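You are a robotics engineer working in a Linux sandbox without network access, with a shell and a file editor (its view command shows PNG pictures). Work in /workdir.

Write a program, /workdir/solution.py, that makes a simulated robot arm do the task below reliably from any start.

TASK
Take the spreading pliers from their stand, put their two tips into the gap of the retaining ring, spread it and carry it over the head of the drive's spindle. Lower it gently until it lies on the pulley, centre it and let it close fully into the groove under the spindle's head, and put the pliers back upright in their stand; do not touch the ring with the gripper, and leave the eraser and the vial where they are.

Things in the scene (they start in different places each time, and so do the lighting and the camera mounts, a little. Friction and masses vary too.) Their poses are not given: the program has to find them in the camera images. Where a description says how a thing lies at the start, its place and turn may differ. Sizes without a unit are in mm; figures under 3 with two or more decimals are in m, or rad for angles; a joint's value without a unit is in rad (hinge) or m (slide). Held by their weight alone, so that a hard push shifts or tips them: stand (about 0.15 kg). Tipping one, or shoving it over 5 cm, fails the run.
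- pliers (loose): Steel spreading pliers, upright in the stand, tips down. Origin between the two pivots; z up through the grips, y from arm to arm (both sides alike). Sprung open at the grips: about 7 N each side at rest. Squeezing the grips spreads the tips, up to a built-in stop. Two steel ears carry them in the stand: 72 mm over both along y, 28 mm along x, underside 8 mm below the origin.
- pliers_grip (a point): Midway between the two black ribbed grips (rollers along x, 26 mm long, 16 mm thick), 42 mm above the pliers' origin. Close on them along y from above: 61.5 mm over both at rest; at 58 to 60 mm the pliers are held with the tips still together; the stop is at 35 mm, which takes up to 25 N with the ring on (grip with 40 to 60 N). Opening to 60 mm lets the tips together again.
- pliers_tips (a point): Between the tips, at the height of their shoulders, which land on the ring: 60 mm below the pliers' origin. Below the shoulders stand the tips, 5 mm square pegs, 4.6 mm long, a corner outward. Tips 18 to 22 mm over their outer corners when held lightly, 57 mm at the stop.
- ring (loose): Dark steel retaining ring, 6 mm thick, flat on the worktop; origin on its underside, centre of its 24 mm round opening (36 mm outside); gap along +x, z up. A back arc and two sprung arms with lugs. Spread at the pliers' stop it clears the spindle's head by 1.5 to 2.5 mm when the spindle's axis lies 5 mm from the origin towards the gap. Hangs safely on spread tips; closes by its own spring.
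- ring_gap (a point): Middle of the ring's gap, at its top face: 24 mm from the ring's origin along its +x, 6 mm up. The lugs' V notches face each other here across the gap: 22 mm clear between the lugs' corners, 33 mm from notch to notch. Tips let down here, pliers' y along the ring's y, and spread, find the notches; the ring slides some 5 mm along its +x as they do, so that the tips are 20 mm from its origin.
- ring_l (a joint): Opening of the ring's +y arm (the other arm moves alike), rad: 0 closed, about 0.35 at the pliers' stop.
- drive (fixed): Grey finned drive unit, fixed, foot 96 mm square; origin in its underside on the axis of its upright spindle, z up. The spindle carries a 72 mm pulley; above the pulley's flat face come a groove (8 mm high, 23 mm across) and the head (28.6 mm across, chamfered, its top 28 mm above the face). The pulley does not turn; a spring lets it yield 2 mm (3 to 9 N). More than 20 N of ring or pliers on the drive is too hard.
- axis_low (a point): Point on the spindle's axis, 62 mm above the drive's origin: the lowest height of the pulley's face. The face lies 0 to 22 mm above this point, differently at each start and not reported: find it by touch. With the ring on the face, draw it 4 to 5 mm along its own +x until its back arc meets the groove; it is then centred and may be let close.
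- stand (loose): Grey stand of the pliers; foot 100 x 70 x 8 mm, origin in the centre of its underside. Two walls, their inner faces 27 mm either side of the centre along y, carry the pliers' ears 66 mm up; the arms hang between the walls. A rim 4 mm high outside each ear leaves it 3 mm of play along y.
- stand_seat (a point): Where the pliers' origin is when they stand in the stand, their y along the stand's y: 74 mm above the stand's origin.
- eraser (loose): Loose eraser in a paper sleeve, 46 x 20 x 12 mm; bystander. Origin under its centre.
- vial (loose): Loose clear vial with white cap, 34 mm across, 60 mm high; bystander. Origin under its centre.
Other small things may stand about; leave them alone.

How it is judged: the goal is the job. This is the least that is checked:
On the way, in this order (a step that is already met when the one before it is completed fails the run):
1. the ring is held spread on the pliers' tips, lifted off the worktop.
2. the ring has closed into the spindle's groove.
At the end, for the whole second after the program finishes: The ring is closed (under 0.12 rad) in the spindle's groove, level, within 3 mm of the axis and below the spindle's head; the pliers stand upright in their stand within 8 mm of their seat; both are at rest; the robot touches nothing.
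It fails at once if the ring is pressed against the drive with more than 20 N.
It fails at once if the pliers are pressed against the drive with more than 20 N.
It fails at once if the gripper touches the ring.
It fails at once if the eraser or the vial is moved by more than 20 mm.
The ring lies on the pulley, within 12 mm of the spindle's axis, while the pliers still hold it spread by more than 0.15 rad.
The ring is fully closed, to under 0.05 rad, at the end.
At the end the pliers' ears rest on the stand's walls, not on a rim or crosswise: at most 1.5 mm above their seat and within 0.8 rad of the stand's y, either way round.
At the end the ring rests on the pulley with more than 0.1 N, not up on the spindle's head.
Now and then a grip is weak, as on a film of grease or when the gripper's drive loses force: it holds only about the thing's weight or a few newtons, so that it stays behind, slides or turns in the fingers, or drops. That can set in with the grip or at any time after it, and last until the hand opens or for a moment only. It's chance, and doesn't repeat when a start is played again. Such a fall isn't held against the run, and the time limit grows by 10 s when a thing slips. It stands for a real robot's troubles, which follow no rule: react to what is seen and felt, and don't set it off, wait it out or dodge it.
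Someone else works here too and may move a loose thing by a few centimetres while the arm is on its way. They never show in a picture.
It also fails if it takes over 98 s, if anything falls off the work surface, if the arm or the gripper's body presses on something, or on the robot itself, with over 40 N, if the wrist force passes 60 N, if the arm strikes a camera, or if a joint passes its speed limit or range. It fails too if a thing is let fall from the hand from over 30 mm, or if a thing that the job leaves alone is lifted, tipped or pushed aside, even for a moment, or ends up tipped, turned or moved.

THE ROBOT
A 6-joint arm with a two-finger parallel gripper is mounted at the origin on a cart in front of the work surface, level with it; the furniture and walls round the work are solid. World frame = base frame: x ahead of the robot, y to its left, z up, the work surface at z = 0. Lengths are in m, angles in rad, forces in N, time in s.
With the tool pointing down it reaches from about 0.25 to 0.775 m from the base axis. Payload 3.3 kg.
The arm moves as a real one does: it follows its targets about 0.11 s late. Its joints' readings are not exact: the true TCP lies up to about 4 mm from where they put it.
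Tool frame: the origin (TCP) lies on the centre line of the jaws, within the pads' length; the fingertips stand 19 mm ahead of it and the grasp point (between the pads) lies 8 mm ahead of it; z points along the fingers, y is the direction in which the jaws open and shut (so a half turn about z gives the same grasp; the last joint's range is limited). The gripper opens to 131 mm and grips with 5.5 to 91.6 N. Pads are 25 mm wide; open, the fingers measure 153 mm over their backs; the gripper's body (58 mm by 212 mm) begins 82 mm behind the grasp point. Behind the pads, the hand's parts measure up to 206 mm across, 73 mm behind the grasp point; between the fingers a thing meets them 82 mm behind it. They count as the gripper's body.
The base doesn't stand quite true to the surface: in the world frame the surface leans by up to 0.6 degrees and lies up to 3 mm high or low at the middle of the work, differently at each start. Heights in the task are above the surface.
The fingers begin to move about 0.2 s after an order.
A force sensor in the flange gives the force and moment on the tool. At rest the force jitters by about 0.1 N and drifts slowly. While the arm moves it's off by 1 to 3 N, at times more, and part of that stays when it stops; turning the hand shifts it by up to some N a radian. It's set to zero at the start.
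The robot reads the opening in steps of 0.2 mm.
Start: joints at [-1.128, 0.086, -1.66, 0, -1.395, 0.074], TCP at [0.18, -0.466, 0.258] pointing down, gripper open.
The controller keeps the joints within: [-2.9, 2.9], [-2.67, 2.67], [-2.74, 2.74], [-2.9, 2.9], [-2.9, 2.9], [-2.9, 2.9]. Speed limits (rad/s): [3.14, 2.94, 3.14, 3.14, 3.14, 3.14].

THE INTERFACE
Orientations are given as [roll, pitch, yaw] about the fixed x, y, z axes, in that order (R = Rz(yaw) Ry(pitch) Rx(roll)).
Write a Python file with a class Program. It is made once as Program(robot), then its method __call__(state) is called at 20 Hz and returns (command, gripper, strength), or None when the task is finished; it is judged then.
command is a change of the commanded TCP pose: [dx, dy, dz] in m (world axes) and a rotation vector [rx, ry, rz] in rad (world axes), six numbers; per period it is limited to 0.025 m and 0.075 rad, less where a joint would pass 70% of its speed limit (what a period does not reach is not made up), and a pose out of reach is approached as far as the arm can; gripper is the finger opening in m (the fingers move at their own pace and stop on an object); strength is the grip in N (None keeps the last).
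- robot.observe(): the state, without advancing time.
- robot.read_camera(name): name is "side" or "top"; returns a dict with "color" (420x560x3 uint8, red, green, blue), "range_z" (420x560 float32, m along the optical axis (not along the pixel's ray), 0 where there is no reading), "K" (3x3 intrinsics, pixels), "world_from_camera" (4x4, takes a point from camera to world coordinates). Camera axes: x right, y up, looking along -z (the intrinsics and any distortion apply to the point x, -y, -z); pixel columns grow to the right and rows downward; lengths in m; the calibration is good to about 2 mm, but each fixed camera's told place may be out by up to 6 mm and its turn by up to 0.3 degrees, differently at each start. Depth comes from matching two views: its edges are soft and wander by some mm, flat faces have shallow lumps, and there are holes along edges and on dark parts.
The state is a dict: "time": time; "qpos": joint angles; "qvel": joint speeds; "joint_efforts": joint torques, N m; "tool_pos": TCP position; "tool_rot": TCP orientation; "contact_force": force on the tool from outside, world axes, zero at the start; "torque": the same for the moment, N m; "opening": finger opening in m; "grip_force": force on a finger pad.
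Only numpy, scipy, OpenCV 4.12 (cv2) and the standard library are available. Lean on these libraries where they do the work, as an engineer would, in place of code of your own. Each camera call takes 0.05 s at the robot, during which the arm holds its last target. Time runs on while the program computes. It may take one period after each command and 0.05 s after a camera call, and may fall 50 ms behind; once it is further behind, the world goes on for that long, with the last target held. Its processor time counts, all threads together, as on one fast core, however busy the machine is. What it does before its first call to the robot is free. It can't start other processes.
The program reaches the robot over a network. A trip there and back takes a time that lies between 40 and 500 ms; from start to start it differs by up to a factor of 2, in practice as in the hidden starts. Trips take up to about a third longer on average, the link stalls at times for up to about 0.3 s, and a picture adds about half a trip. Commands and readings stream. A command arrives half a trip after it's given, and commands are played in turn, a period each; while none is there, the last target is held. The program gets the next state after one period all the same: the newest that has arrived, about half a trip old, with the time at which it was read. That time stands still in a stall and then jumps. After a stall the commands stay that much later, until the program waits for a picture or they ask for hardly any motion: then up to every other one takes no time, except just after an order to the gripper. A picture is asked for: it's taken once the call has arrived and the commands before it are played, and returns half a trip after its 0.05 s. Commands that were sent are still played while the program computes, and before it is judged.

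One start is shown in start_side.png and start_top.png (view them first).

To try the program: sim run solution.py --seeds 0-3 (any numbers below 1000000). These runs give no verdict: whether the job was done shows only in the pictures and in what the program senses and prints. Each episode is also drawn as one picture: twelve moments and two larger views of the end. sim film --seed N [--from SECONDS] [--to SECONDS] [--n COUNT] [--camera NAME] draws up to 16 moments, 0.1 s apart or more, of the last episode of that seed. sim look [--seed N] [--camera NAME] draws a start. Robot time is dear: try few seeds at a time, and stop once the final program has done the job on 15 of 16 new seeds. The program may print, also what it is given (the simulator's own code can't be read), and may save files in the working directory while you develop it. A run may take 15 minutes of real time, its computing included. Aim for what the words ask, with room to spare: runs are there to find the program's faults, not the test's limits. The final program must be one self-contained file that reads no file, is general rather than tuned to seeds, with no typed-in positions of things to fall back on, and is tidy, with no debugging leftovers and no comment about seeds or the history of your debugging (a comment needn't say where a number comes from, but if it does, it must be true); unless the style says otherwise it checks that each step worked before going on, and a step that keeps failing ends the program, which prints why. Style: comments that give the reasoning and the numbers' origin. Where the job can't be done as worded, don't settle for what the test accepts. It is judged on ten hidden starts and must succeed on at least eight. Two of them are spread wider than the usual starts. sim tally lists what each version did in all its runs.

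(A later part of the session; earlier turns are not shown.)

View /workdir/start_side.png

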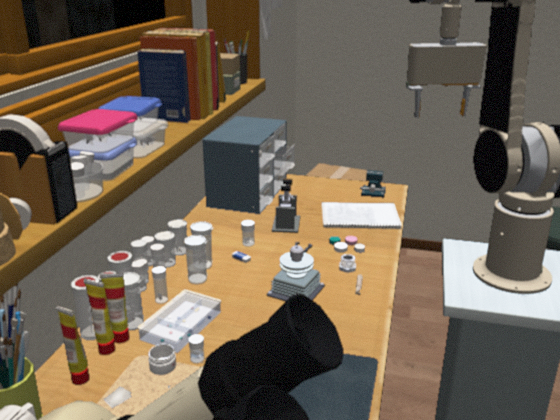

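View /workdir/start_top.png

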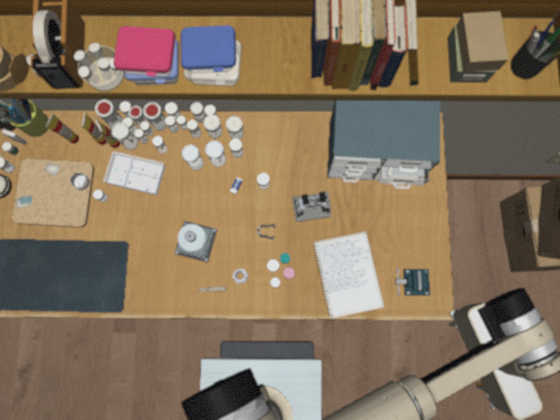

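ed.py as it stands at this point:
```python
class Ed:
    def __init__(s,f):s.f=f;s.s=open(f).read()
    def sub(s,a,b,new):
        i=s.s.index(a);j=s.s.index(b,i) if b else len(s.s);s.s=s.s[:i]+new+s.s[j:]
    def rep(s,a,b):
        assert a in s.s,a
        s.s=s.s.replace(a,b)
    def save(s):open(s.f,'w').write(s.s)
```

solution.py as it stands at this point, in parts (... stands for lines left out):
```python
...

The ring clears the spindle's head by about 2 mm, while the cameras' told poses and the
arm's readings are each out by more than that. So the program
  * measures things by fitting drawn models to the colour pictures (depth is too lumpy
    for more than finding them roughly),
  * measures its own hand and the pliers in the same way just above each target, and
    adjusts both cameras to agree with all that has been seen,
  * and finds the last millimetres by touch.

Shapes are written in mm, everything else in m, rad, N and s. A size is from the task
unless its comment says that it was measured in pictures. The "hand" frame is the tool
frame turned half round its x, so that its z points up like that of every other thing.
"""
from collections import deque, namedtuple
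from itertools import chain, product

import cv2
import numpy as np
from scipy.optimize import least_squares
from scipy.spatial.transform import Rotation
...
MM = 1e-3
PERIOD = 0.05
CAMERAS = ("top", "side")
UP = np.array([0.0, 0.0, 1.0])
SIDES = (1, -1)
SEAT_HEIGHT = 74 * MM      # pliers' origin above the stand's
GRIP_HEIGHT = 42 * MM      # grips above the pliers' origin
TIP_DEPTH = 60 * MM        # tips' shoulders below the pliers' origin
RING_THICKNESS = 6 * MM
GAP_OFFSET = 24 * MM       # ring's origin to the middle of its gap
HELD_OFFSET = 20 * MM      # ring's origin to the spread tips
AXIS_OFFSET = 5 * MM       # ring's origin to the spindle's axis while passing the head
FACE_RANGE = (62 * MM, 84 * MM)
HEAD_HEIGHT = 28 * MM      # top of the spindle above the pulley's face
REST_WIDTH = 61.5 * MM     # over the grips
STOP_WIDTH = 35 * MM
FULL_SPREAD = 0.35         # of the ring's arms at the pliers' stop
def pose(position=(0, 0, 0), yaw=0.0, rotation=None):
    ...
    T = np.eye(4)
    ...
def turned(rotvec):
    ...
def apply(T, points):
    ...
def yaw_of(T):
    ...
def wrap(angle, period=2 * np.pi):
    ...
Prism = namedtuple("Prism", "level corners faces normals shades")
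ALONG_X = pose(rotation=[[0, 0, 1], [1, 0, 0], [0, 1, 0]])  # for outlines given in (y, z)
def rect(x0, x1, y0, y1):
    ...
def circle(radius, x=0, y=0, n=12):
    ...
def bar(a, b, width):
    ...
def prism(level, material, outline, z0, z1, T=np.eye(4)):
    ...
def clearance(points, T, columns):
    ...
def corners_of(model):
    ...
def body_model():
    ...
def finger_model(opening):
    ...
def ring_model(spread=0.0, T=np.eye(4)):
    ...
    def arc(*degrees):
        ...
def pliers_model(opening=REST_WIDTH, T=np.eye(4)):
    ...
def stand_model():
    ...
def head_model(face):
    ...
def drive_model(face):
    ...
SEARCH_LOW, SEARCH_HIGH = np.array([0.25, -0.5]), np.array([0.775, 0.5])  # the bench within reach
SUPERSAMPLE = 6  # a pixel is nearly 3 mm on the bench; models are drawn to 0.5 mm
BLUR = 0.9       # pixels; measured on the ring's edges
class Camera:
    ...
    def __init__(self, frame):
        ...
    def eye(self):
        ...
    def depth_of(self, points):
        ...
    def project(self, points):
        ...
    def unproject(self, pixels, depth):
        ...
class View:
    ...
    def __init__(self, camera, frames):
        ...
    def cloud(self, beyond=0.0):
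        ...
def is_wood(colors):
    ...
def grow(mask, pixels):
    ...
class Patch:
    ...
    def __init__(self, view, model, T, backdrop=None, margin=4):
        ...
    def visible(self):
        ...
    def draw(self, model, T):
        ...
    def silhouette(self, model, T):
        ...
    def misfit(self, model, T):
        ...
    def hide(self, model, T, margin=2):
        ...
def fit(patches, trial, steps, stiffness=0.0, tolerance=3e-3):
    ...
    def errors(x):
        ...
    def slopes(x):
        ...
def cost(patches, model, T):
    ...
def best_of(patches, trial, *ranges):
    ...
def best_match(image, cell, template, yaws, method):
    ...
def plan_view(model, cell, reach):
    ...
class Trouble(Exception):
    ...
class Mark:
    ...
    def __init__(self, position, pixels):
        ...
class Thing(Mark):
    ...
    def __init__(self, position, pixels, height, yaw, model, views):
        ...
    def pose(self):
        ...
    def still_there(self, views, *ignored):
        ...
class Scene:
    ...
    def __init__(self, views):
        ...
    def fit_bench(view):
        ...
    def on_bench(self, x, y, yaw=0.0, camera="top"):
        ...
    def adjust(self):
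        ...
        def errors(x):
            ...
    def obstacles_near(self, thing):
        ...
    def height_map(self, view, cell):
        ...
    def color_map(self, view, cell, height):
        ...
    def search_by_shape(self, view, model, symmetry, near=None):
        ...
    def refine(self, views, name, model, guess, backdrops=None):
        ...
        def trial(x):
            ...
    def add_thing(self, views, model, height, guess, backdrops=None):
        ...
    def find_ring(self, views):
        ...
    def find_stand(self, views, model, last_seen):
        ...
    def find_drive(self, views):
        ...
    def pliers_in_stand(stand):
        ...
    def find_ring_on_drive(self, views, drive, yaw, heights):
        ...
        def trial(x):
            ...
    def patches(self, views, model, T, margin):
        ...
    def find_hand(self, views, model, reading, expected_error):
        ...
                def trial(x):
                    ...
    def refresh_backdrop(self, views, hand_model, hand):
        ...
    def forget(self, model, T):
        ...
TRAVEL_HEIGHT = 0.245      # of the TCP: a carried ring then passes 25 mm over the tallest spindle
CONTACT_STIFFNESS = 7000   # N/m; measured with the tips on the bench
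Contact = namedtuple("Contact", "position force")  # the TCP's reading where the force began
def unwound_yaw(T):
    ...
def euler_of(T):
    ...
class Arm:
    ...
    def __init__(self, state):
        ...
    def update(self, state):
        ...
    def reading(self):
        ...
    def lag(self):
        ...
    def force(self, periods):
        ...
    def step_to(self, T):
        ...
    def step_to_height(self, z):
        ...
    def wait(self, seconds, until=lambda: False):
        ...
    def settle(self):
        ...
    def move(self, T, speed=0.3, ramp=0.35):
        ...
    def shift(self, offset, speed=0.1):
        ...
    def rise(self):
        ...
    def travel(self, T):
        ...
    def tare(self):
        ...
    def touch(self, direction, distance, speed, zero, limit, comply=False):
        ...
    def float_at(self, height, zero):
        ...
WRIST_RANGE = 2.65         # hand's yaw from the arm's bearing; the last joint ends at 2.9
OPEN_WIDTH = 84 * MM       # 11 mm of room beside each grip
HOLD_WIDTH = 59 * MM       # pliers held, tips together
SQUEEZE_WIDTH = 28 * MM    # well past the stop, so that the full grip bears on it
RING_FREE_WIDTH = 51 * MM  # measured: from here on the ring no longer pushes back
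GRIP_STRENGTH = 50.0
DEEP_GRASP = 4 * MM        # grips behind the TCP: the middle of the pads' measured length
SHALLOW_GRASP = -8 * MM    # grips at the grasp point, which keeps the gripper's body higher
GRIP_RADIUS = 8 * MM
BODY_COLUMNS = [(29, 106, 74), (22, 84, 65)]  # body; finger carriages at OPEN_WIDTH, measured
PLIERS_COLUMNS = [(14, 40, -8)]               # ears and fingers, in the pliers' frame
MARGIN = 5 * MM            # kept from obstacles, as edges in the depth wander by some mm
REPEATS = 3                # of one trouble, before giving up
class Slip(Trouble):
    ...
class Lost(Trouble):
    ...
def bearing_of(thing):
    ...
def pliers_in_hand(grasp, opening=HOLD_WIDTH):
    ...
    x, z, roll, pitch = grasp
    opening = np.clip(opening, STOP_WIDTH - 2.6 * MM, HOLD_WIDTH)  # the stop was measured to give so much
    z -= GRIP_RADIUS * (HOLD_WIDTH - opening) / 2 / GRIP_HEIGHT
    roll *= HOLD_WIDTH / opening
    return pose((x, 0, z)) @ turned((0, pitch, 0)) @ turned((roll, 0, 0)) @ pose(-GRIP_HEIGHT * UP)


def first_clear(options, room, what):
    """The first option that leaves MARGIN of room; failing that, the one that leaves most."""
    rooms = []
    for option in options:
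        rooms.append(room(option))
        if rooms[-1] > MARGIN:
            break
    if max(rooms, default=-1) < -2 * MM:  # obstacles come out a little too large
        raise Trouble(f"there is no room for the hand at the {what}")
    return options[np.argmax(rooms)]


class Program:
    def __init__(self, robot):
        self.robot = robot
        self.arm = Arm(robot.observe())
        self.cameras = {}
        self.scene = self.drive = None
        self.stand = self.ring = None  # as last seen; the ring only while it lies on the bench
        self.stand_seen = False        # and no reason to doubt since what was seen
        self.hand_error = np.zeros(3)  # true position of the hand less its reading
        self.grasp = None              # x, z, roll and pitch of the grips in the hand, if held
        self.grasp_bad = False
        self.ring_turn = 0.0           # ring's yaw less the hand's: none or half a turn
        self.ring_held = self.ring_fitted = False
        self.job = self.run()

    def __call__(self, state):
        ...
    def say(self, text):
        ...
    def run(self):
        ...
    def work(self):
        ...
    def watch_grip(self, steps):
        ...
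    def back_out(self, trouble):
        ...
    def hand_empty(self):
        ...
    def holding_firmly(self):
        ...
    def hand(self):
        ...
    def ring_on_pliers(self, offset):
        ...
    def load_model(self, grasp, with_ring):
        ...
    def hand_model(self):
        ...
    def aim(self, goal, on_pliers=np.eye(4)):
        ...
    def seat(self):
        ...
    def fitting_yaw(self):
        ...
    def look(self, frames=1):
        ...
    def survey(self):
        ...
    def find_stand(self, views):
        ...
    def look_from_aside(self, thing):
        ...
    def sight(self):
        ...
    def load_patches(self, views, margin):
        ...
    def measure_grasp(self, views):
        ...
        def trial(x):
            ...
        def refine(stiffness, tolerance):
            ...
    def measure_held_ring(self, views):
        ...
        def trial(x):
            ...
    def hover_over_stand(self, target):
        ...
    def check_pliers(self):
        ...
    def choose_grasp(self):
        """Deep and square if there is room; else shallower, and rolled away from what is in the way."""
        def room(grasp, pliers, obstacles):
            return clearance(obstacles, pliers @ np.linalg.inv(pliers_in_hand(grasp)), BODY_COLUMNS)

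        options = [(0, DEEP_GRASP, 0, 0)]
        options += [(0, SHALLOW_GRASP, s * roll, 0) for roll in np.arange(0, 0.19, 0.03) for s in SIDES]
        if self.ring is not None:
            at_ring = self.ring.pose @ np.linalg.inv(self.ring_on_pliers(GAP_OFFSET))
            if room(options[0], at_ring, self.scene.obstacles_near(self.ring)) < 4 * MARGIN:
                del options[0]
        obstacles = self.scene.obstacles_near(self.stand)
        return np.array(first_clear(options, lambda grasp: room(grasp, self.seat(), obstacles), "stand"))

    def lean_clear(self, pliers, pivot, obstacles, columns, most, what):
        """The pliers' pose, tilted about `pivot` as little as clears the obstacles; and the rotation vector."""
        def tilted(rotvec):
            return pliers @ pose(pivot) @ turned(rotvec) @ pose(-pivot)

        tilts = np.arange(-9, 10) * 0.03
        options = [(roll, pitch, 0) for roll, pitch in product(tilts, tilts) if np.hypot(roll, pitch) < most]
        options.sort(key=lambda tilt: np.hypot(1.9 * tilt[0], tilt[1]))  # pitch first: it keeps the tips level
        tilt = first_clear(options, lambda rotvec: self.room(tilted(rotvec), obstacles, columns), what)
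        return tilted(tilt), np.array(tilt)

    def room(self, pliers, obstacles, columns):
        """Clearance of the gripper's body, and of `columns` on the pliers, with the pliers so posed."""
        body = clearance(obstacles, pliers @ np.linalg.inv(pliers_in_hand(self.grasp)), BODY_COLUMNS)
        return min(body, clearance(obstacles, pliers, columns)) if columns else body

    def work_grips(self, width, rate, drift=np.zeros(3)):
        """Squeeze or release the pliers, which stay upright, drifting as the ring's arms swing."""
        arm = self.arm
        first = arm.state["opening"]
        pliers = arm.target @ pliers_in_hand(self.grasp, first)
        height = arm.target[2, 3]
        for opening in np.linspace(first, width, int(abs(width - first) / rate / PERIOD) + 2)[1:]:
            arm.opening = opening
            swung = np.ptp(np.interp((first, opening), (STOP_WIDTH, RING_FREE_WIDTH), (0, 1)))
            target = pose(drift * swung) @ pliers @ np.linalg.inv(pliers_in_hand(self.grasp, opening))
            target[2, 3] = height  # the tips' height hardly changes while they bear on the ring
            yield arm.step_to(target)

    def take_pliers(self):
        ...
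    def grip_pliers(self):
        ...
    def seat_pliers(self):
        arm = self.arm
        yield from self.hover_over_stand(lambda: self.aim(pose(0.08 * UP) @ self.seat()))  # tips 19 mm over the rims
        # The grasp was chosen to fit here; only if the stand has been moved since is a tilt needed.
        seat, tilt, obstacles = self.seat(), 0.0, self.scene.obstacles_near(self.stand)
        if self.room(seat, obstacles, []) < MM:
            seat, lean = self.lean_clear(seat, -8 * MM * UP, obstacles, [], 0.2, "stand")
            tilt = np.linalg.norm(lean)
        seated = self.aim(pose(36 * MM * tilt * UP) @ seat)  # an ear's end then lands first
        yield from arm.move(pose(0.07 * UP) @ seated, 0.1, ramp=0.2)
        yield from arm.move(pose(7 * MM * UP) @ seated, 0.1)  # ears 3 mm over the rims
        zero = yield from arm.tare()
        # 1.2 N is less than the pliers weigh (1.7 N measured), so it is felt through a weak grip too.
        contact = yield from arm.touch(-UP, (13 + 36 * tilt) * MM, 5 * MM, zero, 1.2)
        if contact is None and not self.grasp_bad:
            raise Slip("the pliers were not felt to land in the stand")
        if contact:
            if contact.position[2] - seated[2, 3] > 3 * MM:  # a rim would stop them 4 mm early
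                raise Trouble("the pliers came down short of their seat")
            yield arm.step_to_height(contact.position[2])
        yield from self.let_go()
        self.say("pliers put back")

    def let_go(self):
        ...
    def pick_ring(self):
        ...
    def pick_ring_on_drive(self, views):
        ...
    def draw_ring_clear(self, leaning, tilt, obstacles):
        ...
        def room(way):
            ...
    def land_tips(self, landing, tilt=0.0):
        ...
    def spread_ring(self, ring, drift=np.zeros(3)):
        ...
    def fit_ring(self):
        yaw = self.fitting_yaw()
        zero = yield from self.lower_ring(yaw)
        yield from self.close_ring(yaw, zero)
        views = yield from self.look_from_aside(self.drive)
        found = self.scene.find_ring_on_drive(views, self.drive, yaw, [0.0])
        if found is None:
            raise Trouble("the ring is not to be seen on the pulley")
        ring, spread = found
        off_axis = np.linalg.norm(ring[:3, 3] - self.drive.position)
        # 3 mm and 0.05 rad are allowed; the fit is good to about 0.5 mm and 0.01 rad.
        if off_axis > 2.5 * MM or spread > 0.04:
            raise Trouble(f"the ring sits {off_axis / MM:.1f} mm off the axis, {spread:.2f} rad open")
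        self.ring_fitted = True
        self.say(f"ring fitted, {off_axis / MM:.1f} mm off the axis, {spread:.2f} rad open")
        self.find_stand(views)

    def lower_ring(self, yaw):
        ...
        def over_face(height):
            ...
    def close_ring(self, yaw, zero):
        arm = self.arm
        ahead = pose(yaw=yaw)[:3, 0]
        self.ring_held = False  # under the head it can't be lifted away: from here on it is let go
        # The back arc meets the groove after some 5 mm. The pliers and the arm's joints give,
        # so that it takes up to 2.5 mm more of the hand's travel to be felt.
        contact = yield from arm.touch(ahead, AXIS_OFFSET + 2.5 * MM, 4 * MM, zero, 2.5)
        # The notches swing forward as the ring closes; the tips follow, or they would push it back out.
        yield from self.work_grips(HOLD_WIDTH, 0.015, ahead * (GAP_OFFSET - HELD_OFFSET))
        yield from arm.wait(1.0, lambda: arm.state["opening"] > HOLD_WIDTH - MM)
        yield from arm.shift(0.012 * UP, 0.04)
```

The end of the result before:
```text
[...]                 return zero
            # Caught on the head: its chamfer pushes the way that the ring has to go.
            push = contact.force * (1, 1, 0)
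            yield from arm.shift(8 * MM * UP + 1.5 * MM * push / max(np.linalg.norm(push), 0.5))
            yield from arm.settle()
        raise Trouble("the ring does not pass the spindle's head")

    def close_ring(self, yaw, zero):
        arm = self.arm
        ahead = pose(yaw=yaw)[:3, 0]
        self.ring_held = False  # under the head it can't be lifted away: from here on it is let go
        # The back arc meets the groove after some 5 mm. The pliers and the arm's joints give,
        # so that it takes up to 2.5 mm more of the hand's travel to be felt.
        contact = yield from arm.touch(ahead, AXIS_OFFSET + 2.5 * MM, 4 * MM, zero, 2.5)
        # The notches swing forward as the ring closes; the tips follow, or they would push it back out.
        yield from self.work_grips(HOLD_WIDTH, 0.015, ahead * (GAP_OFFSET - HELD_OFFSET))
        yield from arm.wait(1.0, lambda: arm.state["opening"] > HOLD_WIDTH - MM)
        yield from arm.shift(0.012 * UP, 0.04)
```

```bash
cd /workdir; python3 - <<'E'
from ed import Ed
e=Ed('solution.py')
e.rep("        contact = yield from arm.touch(ahead,","        yield from arm.touch(ahead,")
e.rep("are allowed; the fit is good to about 0.5 mm and 0.01 rad.","are allowed; the difference is left for the fit's own error.")
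e.rep('''  * and finds the last millimetres by touch.
''','''  * and finds the last millimetres by touch.
Each step is checked, and after trouble the work resumes from what is then seen and felt.
Pliers that have fallen flat on the bench are not picked up: the program says so and ends.
''')
e.rep("self.stand_seen = False        # and no reason to doubt since what was seen","self.stand_seen = False        # whether that sight of the stand still holds")
e.rep('''        def room(grasp, pliers, obstacles):
            return clearance(obstacles, pliers @ np.linalg.inv(pliers_in_hand(grasp)), BODY_COLUMNS)

''','')
e.rep("if room(options[0], at_ring,","if room_for(options[0], at_ring,")
e.rep("lambda grasp: room(grasp,","lambda grasp: room_for(grasp,")
e.sub("    def room(self","    def work_grips","")
e.rep("def first_clear(",'''def room_for(grasp, pliers, obstacles, columns=()):
    """Clearance of the gripper's body, and of `columns` on the pliers, with the pliers so posed."""
    body = clearance(obstacles, pliers @ np.linalg.inv(pliers_in_hand(grasp)), BODY_COLUMNS)
    return min(body, clearance(obstacles, pliers, columns)) if columns else body


def first_clear(''')
e.rep("self.room(","room_for(self.grasp, ")
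e.rep('''            return min(room_for(self.grasp, pose((*way, 0)) @ upright @ pose(yaw=share * swing), obstacles, PLIERS_COLUMNS)
''','''            there = pose((*way, 0)) @ upright
            return min(room_for(self.grasp, there @ pose(yaw=share * swing), obstacles, PLIERS_COLUMNS)
''')
e.save()
E
python3 -m pyflakes solution.py; awk 'length>120{print FNR}' solution.py; sim run solution.py --seeds 100-107 | grep -v drawn
```

```text
seed 100: ran (53.09 s, 5.1 s of it while the program computed)
  peaks (forces smoothed over 0.04 s; joint_speed as a share of its limit): {'wrist_N': 11.95, 'joint_speed': 0.29}
  printed:
      8.5 s: pliers taken
     19.6 s: ring spread and lifted
     39.6 s: ring fitted, 0.7 mm off the axis, 0.00 rad open
     48.3 s: pliers put back
     51.1 s: done
seed 101: ran (52.03 s, 4.67 s of it while the program computed)
  peaks (forces smoothed over 0.04 s; joint_speed as a share of its limit): {'wrist_N': 15.86, 'joint_speed': 0.24}
  printed:
      8.5 s: pliers taken
     19.2 s: ring spread and lifted
     39.0 s: ring fitted, 0.7 mm off the axis, 0.01 rad open
     47.5 s: pliers put back
     50.1 s: done
seed 102: ran (59.23 s, 6.58 s of it while the program computed)
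  peaks (forces smoothed over 0.04 s; joint_speed as a share of its limit): {'wrist_N': 10.74, 'joint_speed': 0.28}; upsets: ['ring was moved 26 mm at 5.1 s']
  printed:
      9.5 s: pliers taken
     12.5 s: looking for the ring again
     26.2 s: ring spread and lifted
     45.5 s: ring fitted, 0.5 mm off the axis, 0.01 rad open
     54.2 s: pliers put back
     57.2 s: done
seed 103: ran (57.0 s, 6.0 s of it while the program computed)
  peaks (forces smoothed over 0.04 s; joint_speed as a share of its limit): {'wrist_N': 10.26, 'joint_speed': 0.25}; upsets: ['ring was moved 18 mm at 9.7 s']
  printed:
      8.1 s: pliers taken
     11.4 s: looking for the ring again
     24.2 s: ring spread and lifted
     43.1 s: ring fitted, 0.6 mm off the axis, 0.00 rad open
     52.1 s: pliers put back
     55.0 s: done
seed 104: ran (53.64 s, 5.88 s of it while the program computed)
  peaks (forces smoothed over 0.04 s; joint_speed as a share of its limit): {'wrist_N': 13.13, 'joint_speed': 0.45}
  printed:
      8.8 s: pliers taken
     21.1 s: ring spread and lifted
     40.0 s: ring fitted, 0.3 mm off the axis, 0.00 rad open
     48.6 s: pliers put back
     51.4 s: done
seed 105: ran (58.99 s, 6.77 s of it while the program computed)
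  peaks (forces smoothed over 0.04 s; joint_speed as a share of its limit): {'wrist_N': 11.4, 'joint_speed': 0.26}; upsets: ['ring was moved 29 mm at 5.7 s']
  printed:
      9.5 s: pliers taken
     12.8 s: looking for the ring again
     26.3 s: ring spread and lifted
     46.0 s: ring fitted, 0.4 mm off the axis, 0.00 rad open
     54.3 s: pliers put back
     57.0 s: done
seed 106: ran (54.08 s, 6.25 s of it while the program computed)
  peaks (forces smoothed over 0.04 s; joint_speed as a share of its limit): {'wrist_N': 11.07, 'joint_speed': 0.53}
  printed:
      8.8 s: pliers taken
     20.6 s: ring spread and lifted
     41.2 s: ring fitted, 1.0 mm off the axis, 0.01 rad open
     49.9 s: pliers put back
     52.4 s: done
seed 107: ran (51.79 s, 5.28 s of it while the program computed)
  peaks (forces smoothed over 0.04 s; joint_speed as a share of its limit): {'wrist_N': 11.07, 'joint_speed': 0.23}
  printed:
      8.4 s: pliers taken
     18.8 s: ring spread and lifted
     38.6 s: ring fitted, 0.4 mm off the axis, 0.01 rad open
     47.0 s: pliers put back
     49.9 s: done
8 run
```

```bash
cd /workdir; sim run solution.py --seeds 108-115 | grep -v -e 'pliers taken' -e 'and lifted' -e 'put back'; cp pics/film_*_106.png pics/z.png
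```

View /workdir/pics/z.png

```text
seed 108: ran (57.61 s, 7.02 s of it while the program computed)
  peaks (forces smoothed over 0.04 s; joint_speed as a share of its limit): {'wrist_N': 15.51, 'joint_speed': 0.44}; upsets: ['ring was moved 27 mm at 4.6 s']
  printed:
     12.4 s: looking for the ring again
     45.0 s: ring fitted, 0.2 mm off the axis, 0.01 rad open
     55.5 s: done
seed 109: ran (53.47 s, 4.81 s of it while the program computed)
  peaks (forces smoothed over 0.04 s; joint_speed as a share of its limit): {'wrist_N': 19.5, 'joint_speed': 0.51}
  printed:
     40.2 s: ring fitted, 0.4 mm off the axis, 0.01 rad open
     51.5 s: done
seed 110: ran (56.1 s, 7.3 s of it while the program computed)
  peaks (forces smoothed over 0.04 s; joint_speed as a share of its limit): {'wrist_N': 10.84, 'joint_speed': 0.49}
  printed:
     41.7 s: ring fitted, 0.6 mm off the axis, 0.01 rad open
     53.8 s: done
seed 111: ran (52.35 s, 5.46 s of it while the program computed)
  peaks (forces smoothed over 0.04 s; joint_speed as a share of its limit): {'wrist_N': 12.27, 'joint_speed': 0.29}
  printed:
     39.4 s: ring fitted, 0.9 mm off the axis, 0.01 rad open
     50.4 s: done
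seed 112: ran (52.88 s, 6.05 s of it while the program computed)
  peaks (forces smoothed over 0.04 s; joint_speed as a share of its limit): {'wrist_N': 8.6, 'joint_speed': 0.26}
  printed:
     39.4 s: ring fitted, 0.3 mm off the axis, 0.01 rad open
     50.9 s: done
seed 113: ran (53.15 s, 5.9 s of it while the program computed)
  peaks (forces smoothed over 0.04 s; joint_speed as a share of its limit): {'wrist_N': 12.65, 'joint_speed': 0.49}
  printed:
     40.0 s: ring fitted, 0.8 mm off the axis, 0.00 rad open
     51.1 s: done
seed 114: ran (54.77 s, 5.23 s of it while the program computed)
  peaks (forces smoothed over 0.04 s; joint_speed as a share of its limit): {'wrist_N': 11.85, 'joint_speed': 0.51}
  printed:
     41.4 s: ring fitted, 0.3 mm off the axis, 0.01 rad open
     52.6 s: done
seed 115: ran (64.87 s, 7.37 s of it while the program computed)
  peaks (forces smoothed over 0.04 s; joint_speed as a share of its limit): {'wrist_N': 8.39, 'joint_speed': 0.28}
  printed:
     11.3 s: looking for the ring again
     16.7 s: looking for the ring again
     51.9 s: ring fitted, 0.3 mm off the axis, 0.01 rad open
     63.0 s: done
seed 108 drawn, picture: /workdir/pics/film_62_108.png
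seed 109 drawn, picture: /workdir/pics/film_62_109.png
seed 110 drawn, picture: /workdir/pics/film_62_110.png
seed 111 drawn, picture: /workdir/pics/film_62_111.png
seed 112 drawn, picture: /workdir/pics/film_62_112.png
seed 113 drawn, picture: /workdir/pics/film_62_113.png
seed 114 drawn, picture: /workdir/pics/film_62_114.png
seed 115 drawn, picture: /workdir/pics/film_62_115.png
8 run
```

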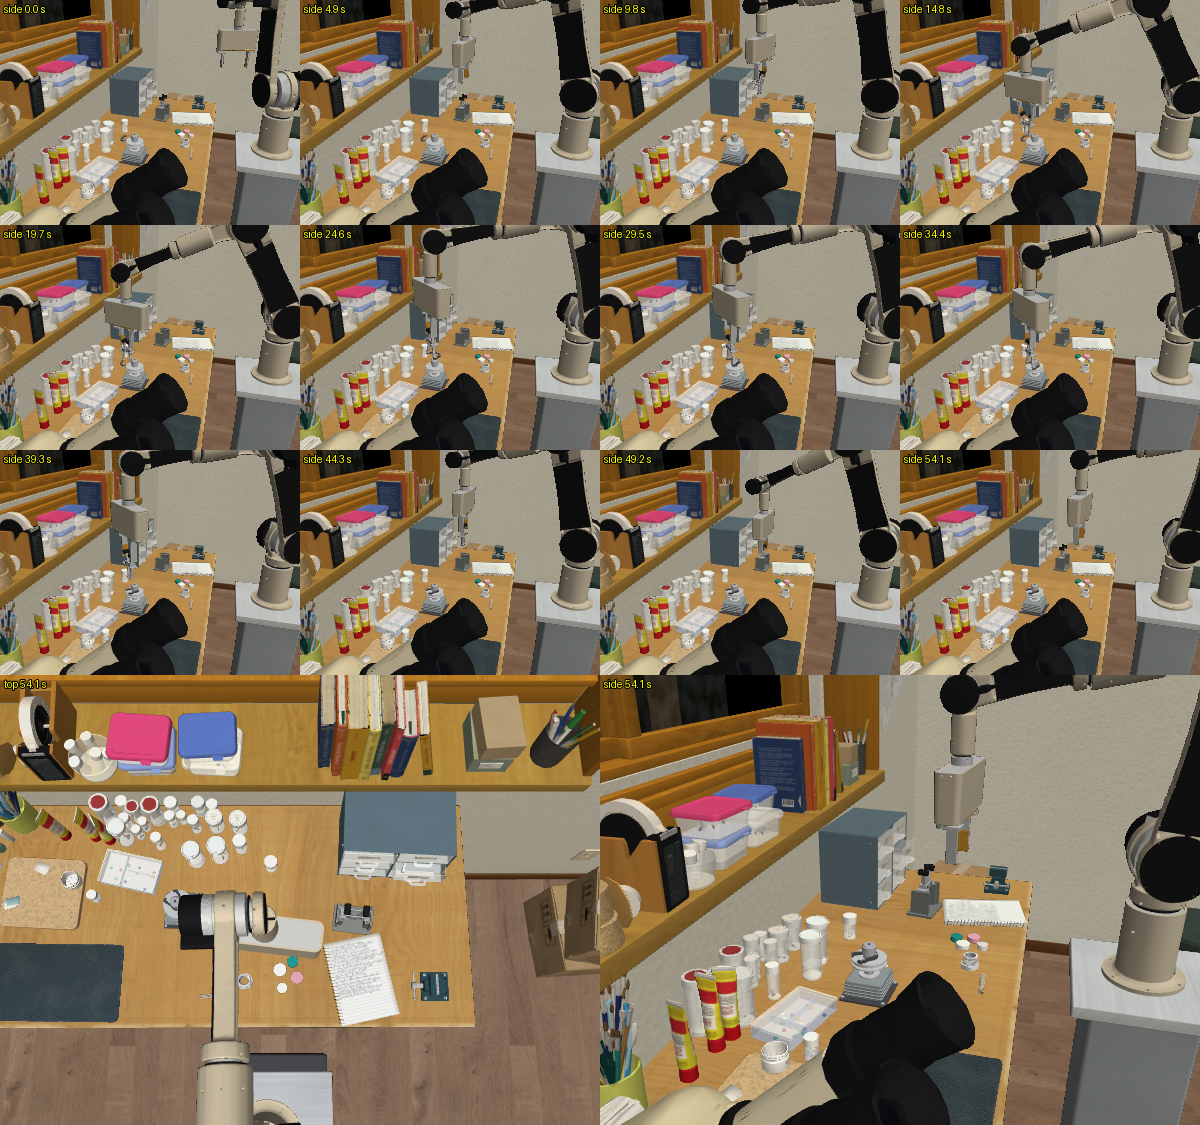

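```bash
cd /workdir; python3 -c "
import cv2,glob,numpy as np
r=[cv2.resize(cv2.imread(glob.glob(f'pics/film_*_{s}.png')[0])[850:1040,815:1005],(440,440),interpolation=cv2.INTER_CUBIC) for s in range(100,116)]
cv2.imwrite('pics/z.png',np.vstack([np.hstack(r[i:i+4]) for i in range(0,16,4)]))"; sim tally; mkdir -p scratch; for f in *.py o_* o3; do [ $f != solution.py ] && mv $f scratch/; done; rm -rf data __pycache__; grep -n -i -e seed -e dbg -e 'open(' solution.py; ls
```

View /workdir/pics/z.png

```text
versions 1-3: 9 runs
version 4, try.py: 2 runs, on seeds 1-2; peak wrist force 12 N, highest fall 0 mm, largest shift of a thing to be left alone 1 mm
version 5, try.py: 8 runs, on seeds 4-11; peak wrist force 23 N, highest fall 0 mm, largest shift of a thing to be left alone 1 mm
version 6, try.py: 6 runs, on seeds 9-14; peak wrist force 45 N, highest fall 0 mm, largest shift of a thing to be left alone 1 mm
version 7, try.py: 4 runs, on seeds 11-14; peak wrist force 16 N, highest fall 0 mm, largest shift of a thing to be left alone 1 mm
version 8, try.py: 8 runs, on seeds 11,13,15-20; peak wrist force 22 N, highest fall 0 mm, largest shift of a thing to be left alone 1 mm
version 9, try.py: 4 runs, on seeds 13,20-22; peak wrist force 16 N, highest fall 0 mm, largest shift of a thing to be left alone 1 mm
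version 10, try_15.py: 1 runs, on seeds 15; peak wrist force 14 N, highest fall 0 mm, largest shift of a thing to be left alone 1 mm
version 11, try_17.py: 1 runs, on seeds 17; peak wrist force 25 N, highest fall 93 mm, largest shift of a thing to be left alone 1 mm
version 12, try_22.py: 1 runs, on seeds 22; peak wrist force 15 N, highest fall 0 mm, largest shift of a thing to be left alone 1 mm
version 13, try_22.py: 1 runs, on seeds 22; peak wrist force 13 N, highest fall 1 mm, largest shift of a thing to be left alone 1 mm
version 14, try_23.py: 1 runs, on seeds 23; peak wrist force 11 N, highest fall 98 mm, largest shift of a thing to be left alone 1 mm
version 15, solution.py as it stands: 16 runs, on seeds 100-115; peak wrist force 20 N, highest fall 1 mm, largest shift of a thing to be left alone 1 mm
pics
scratch
solution.py
start_side.png
start_top.png
```

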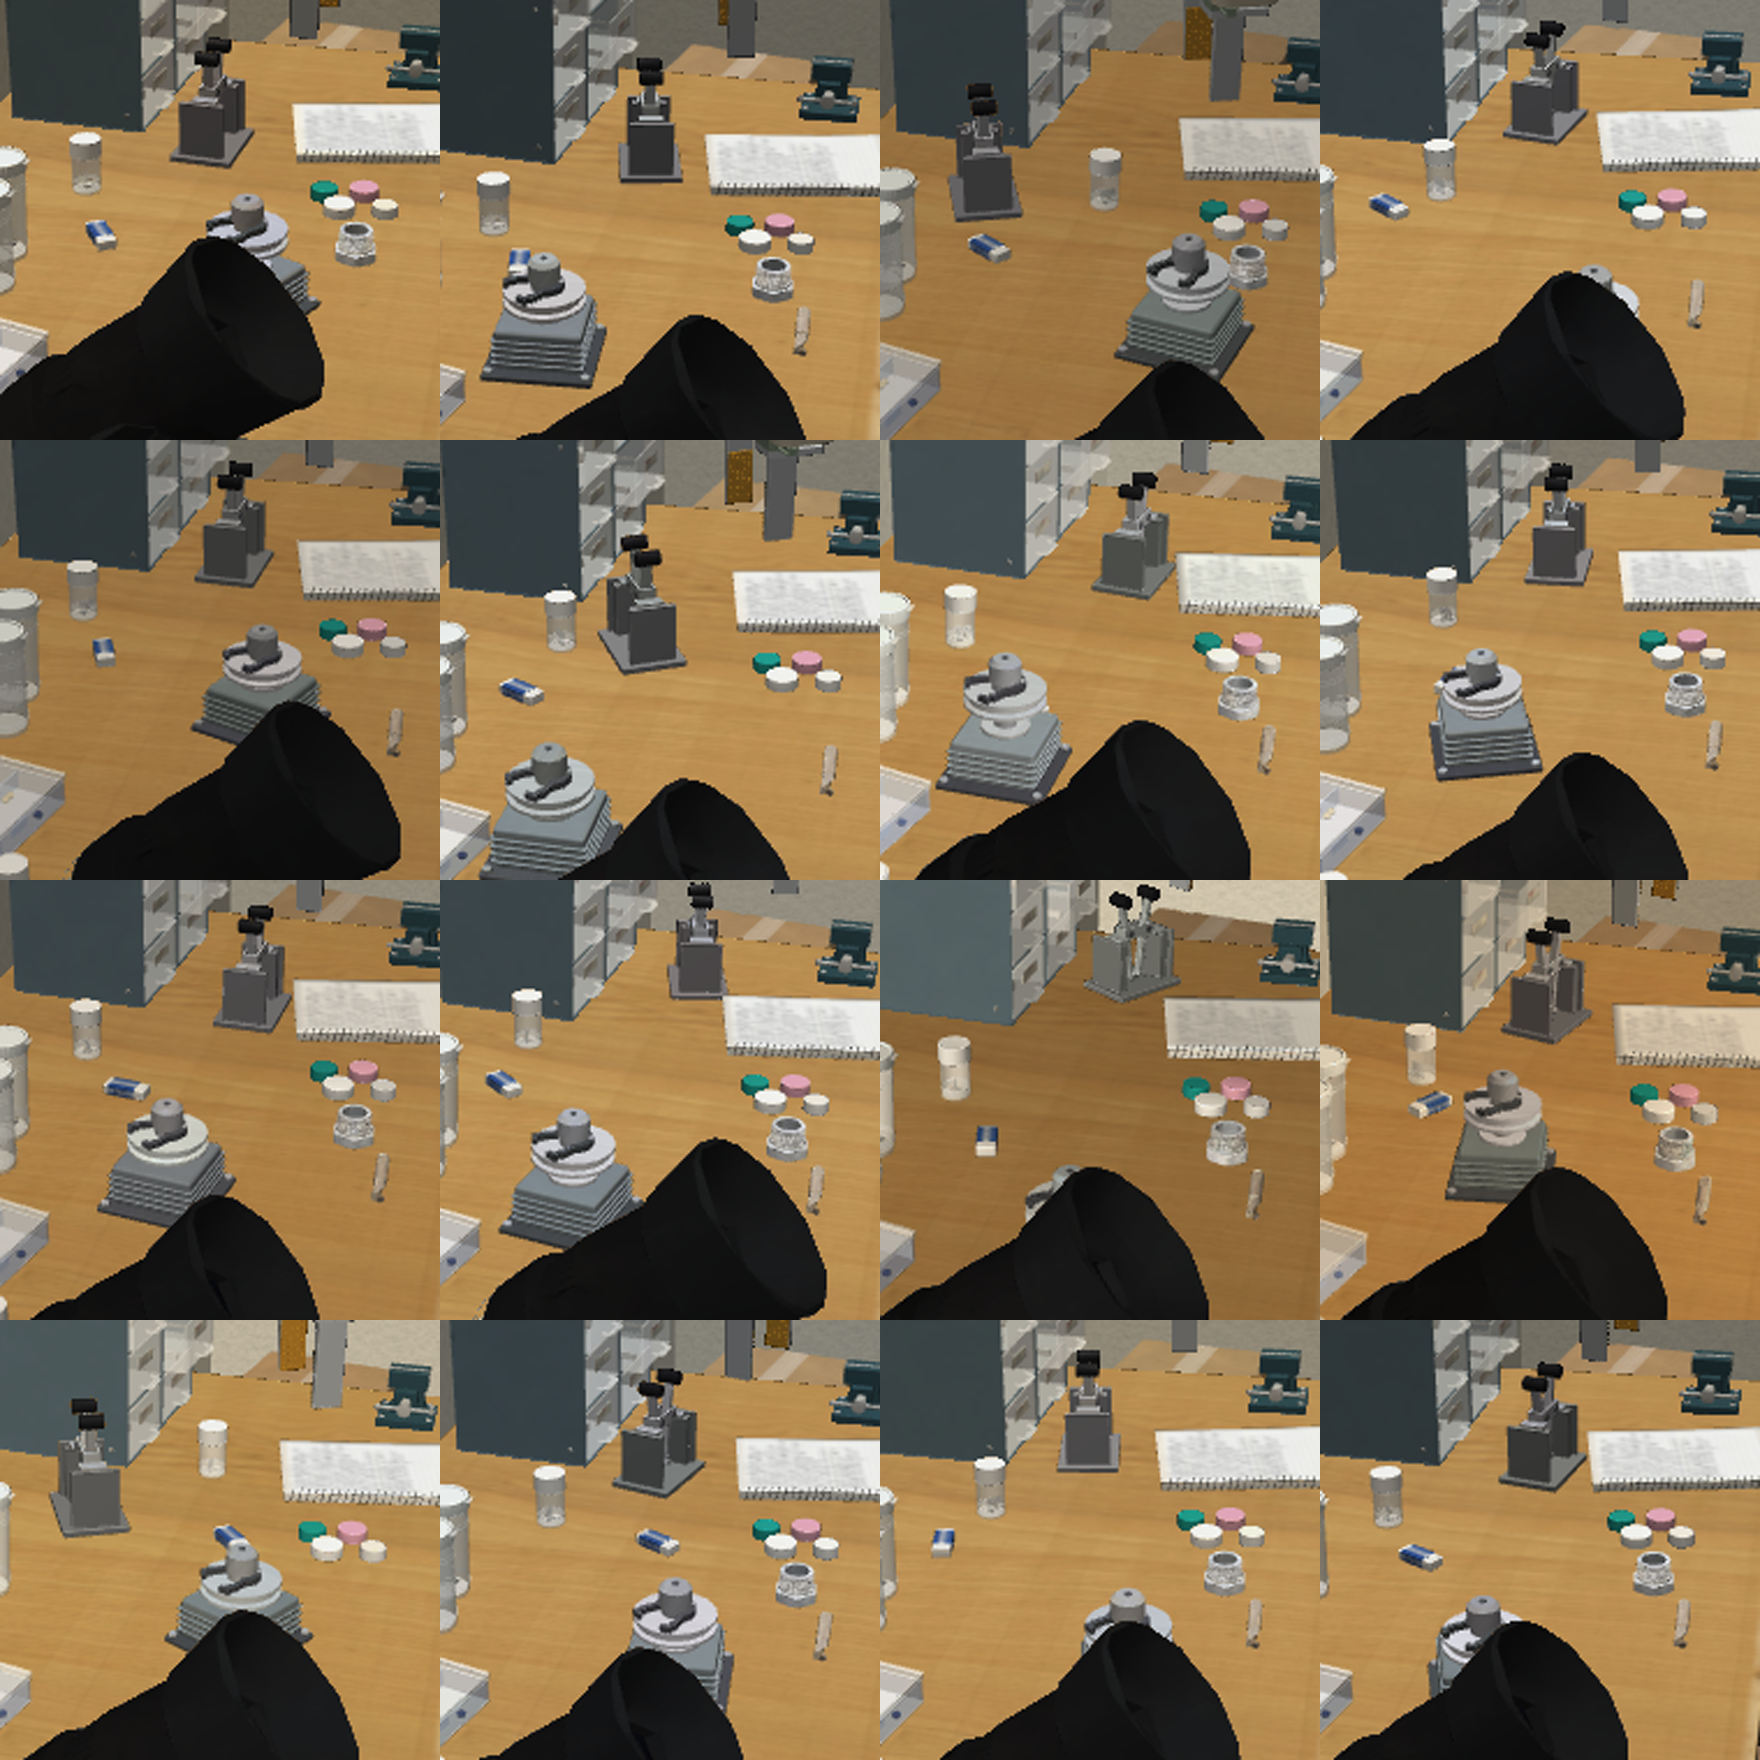

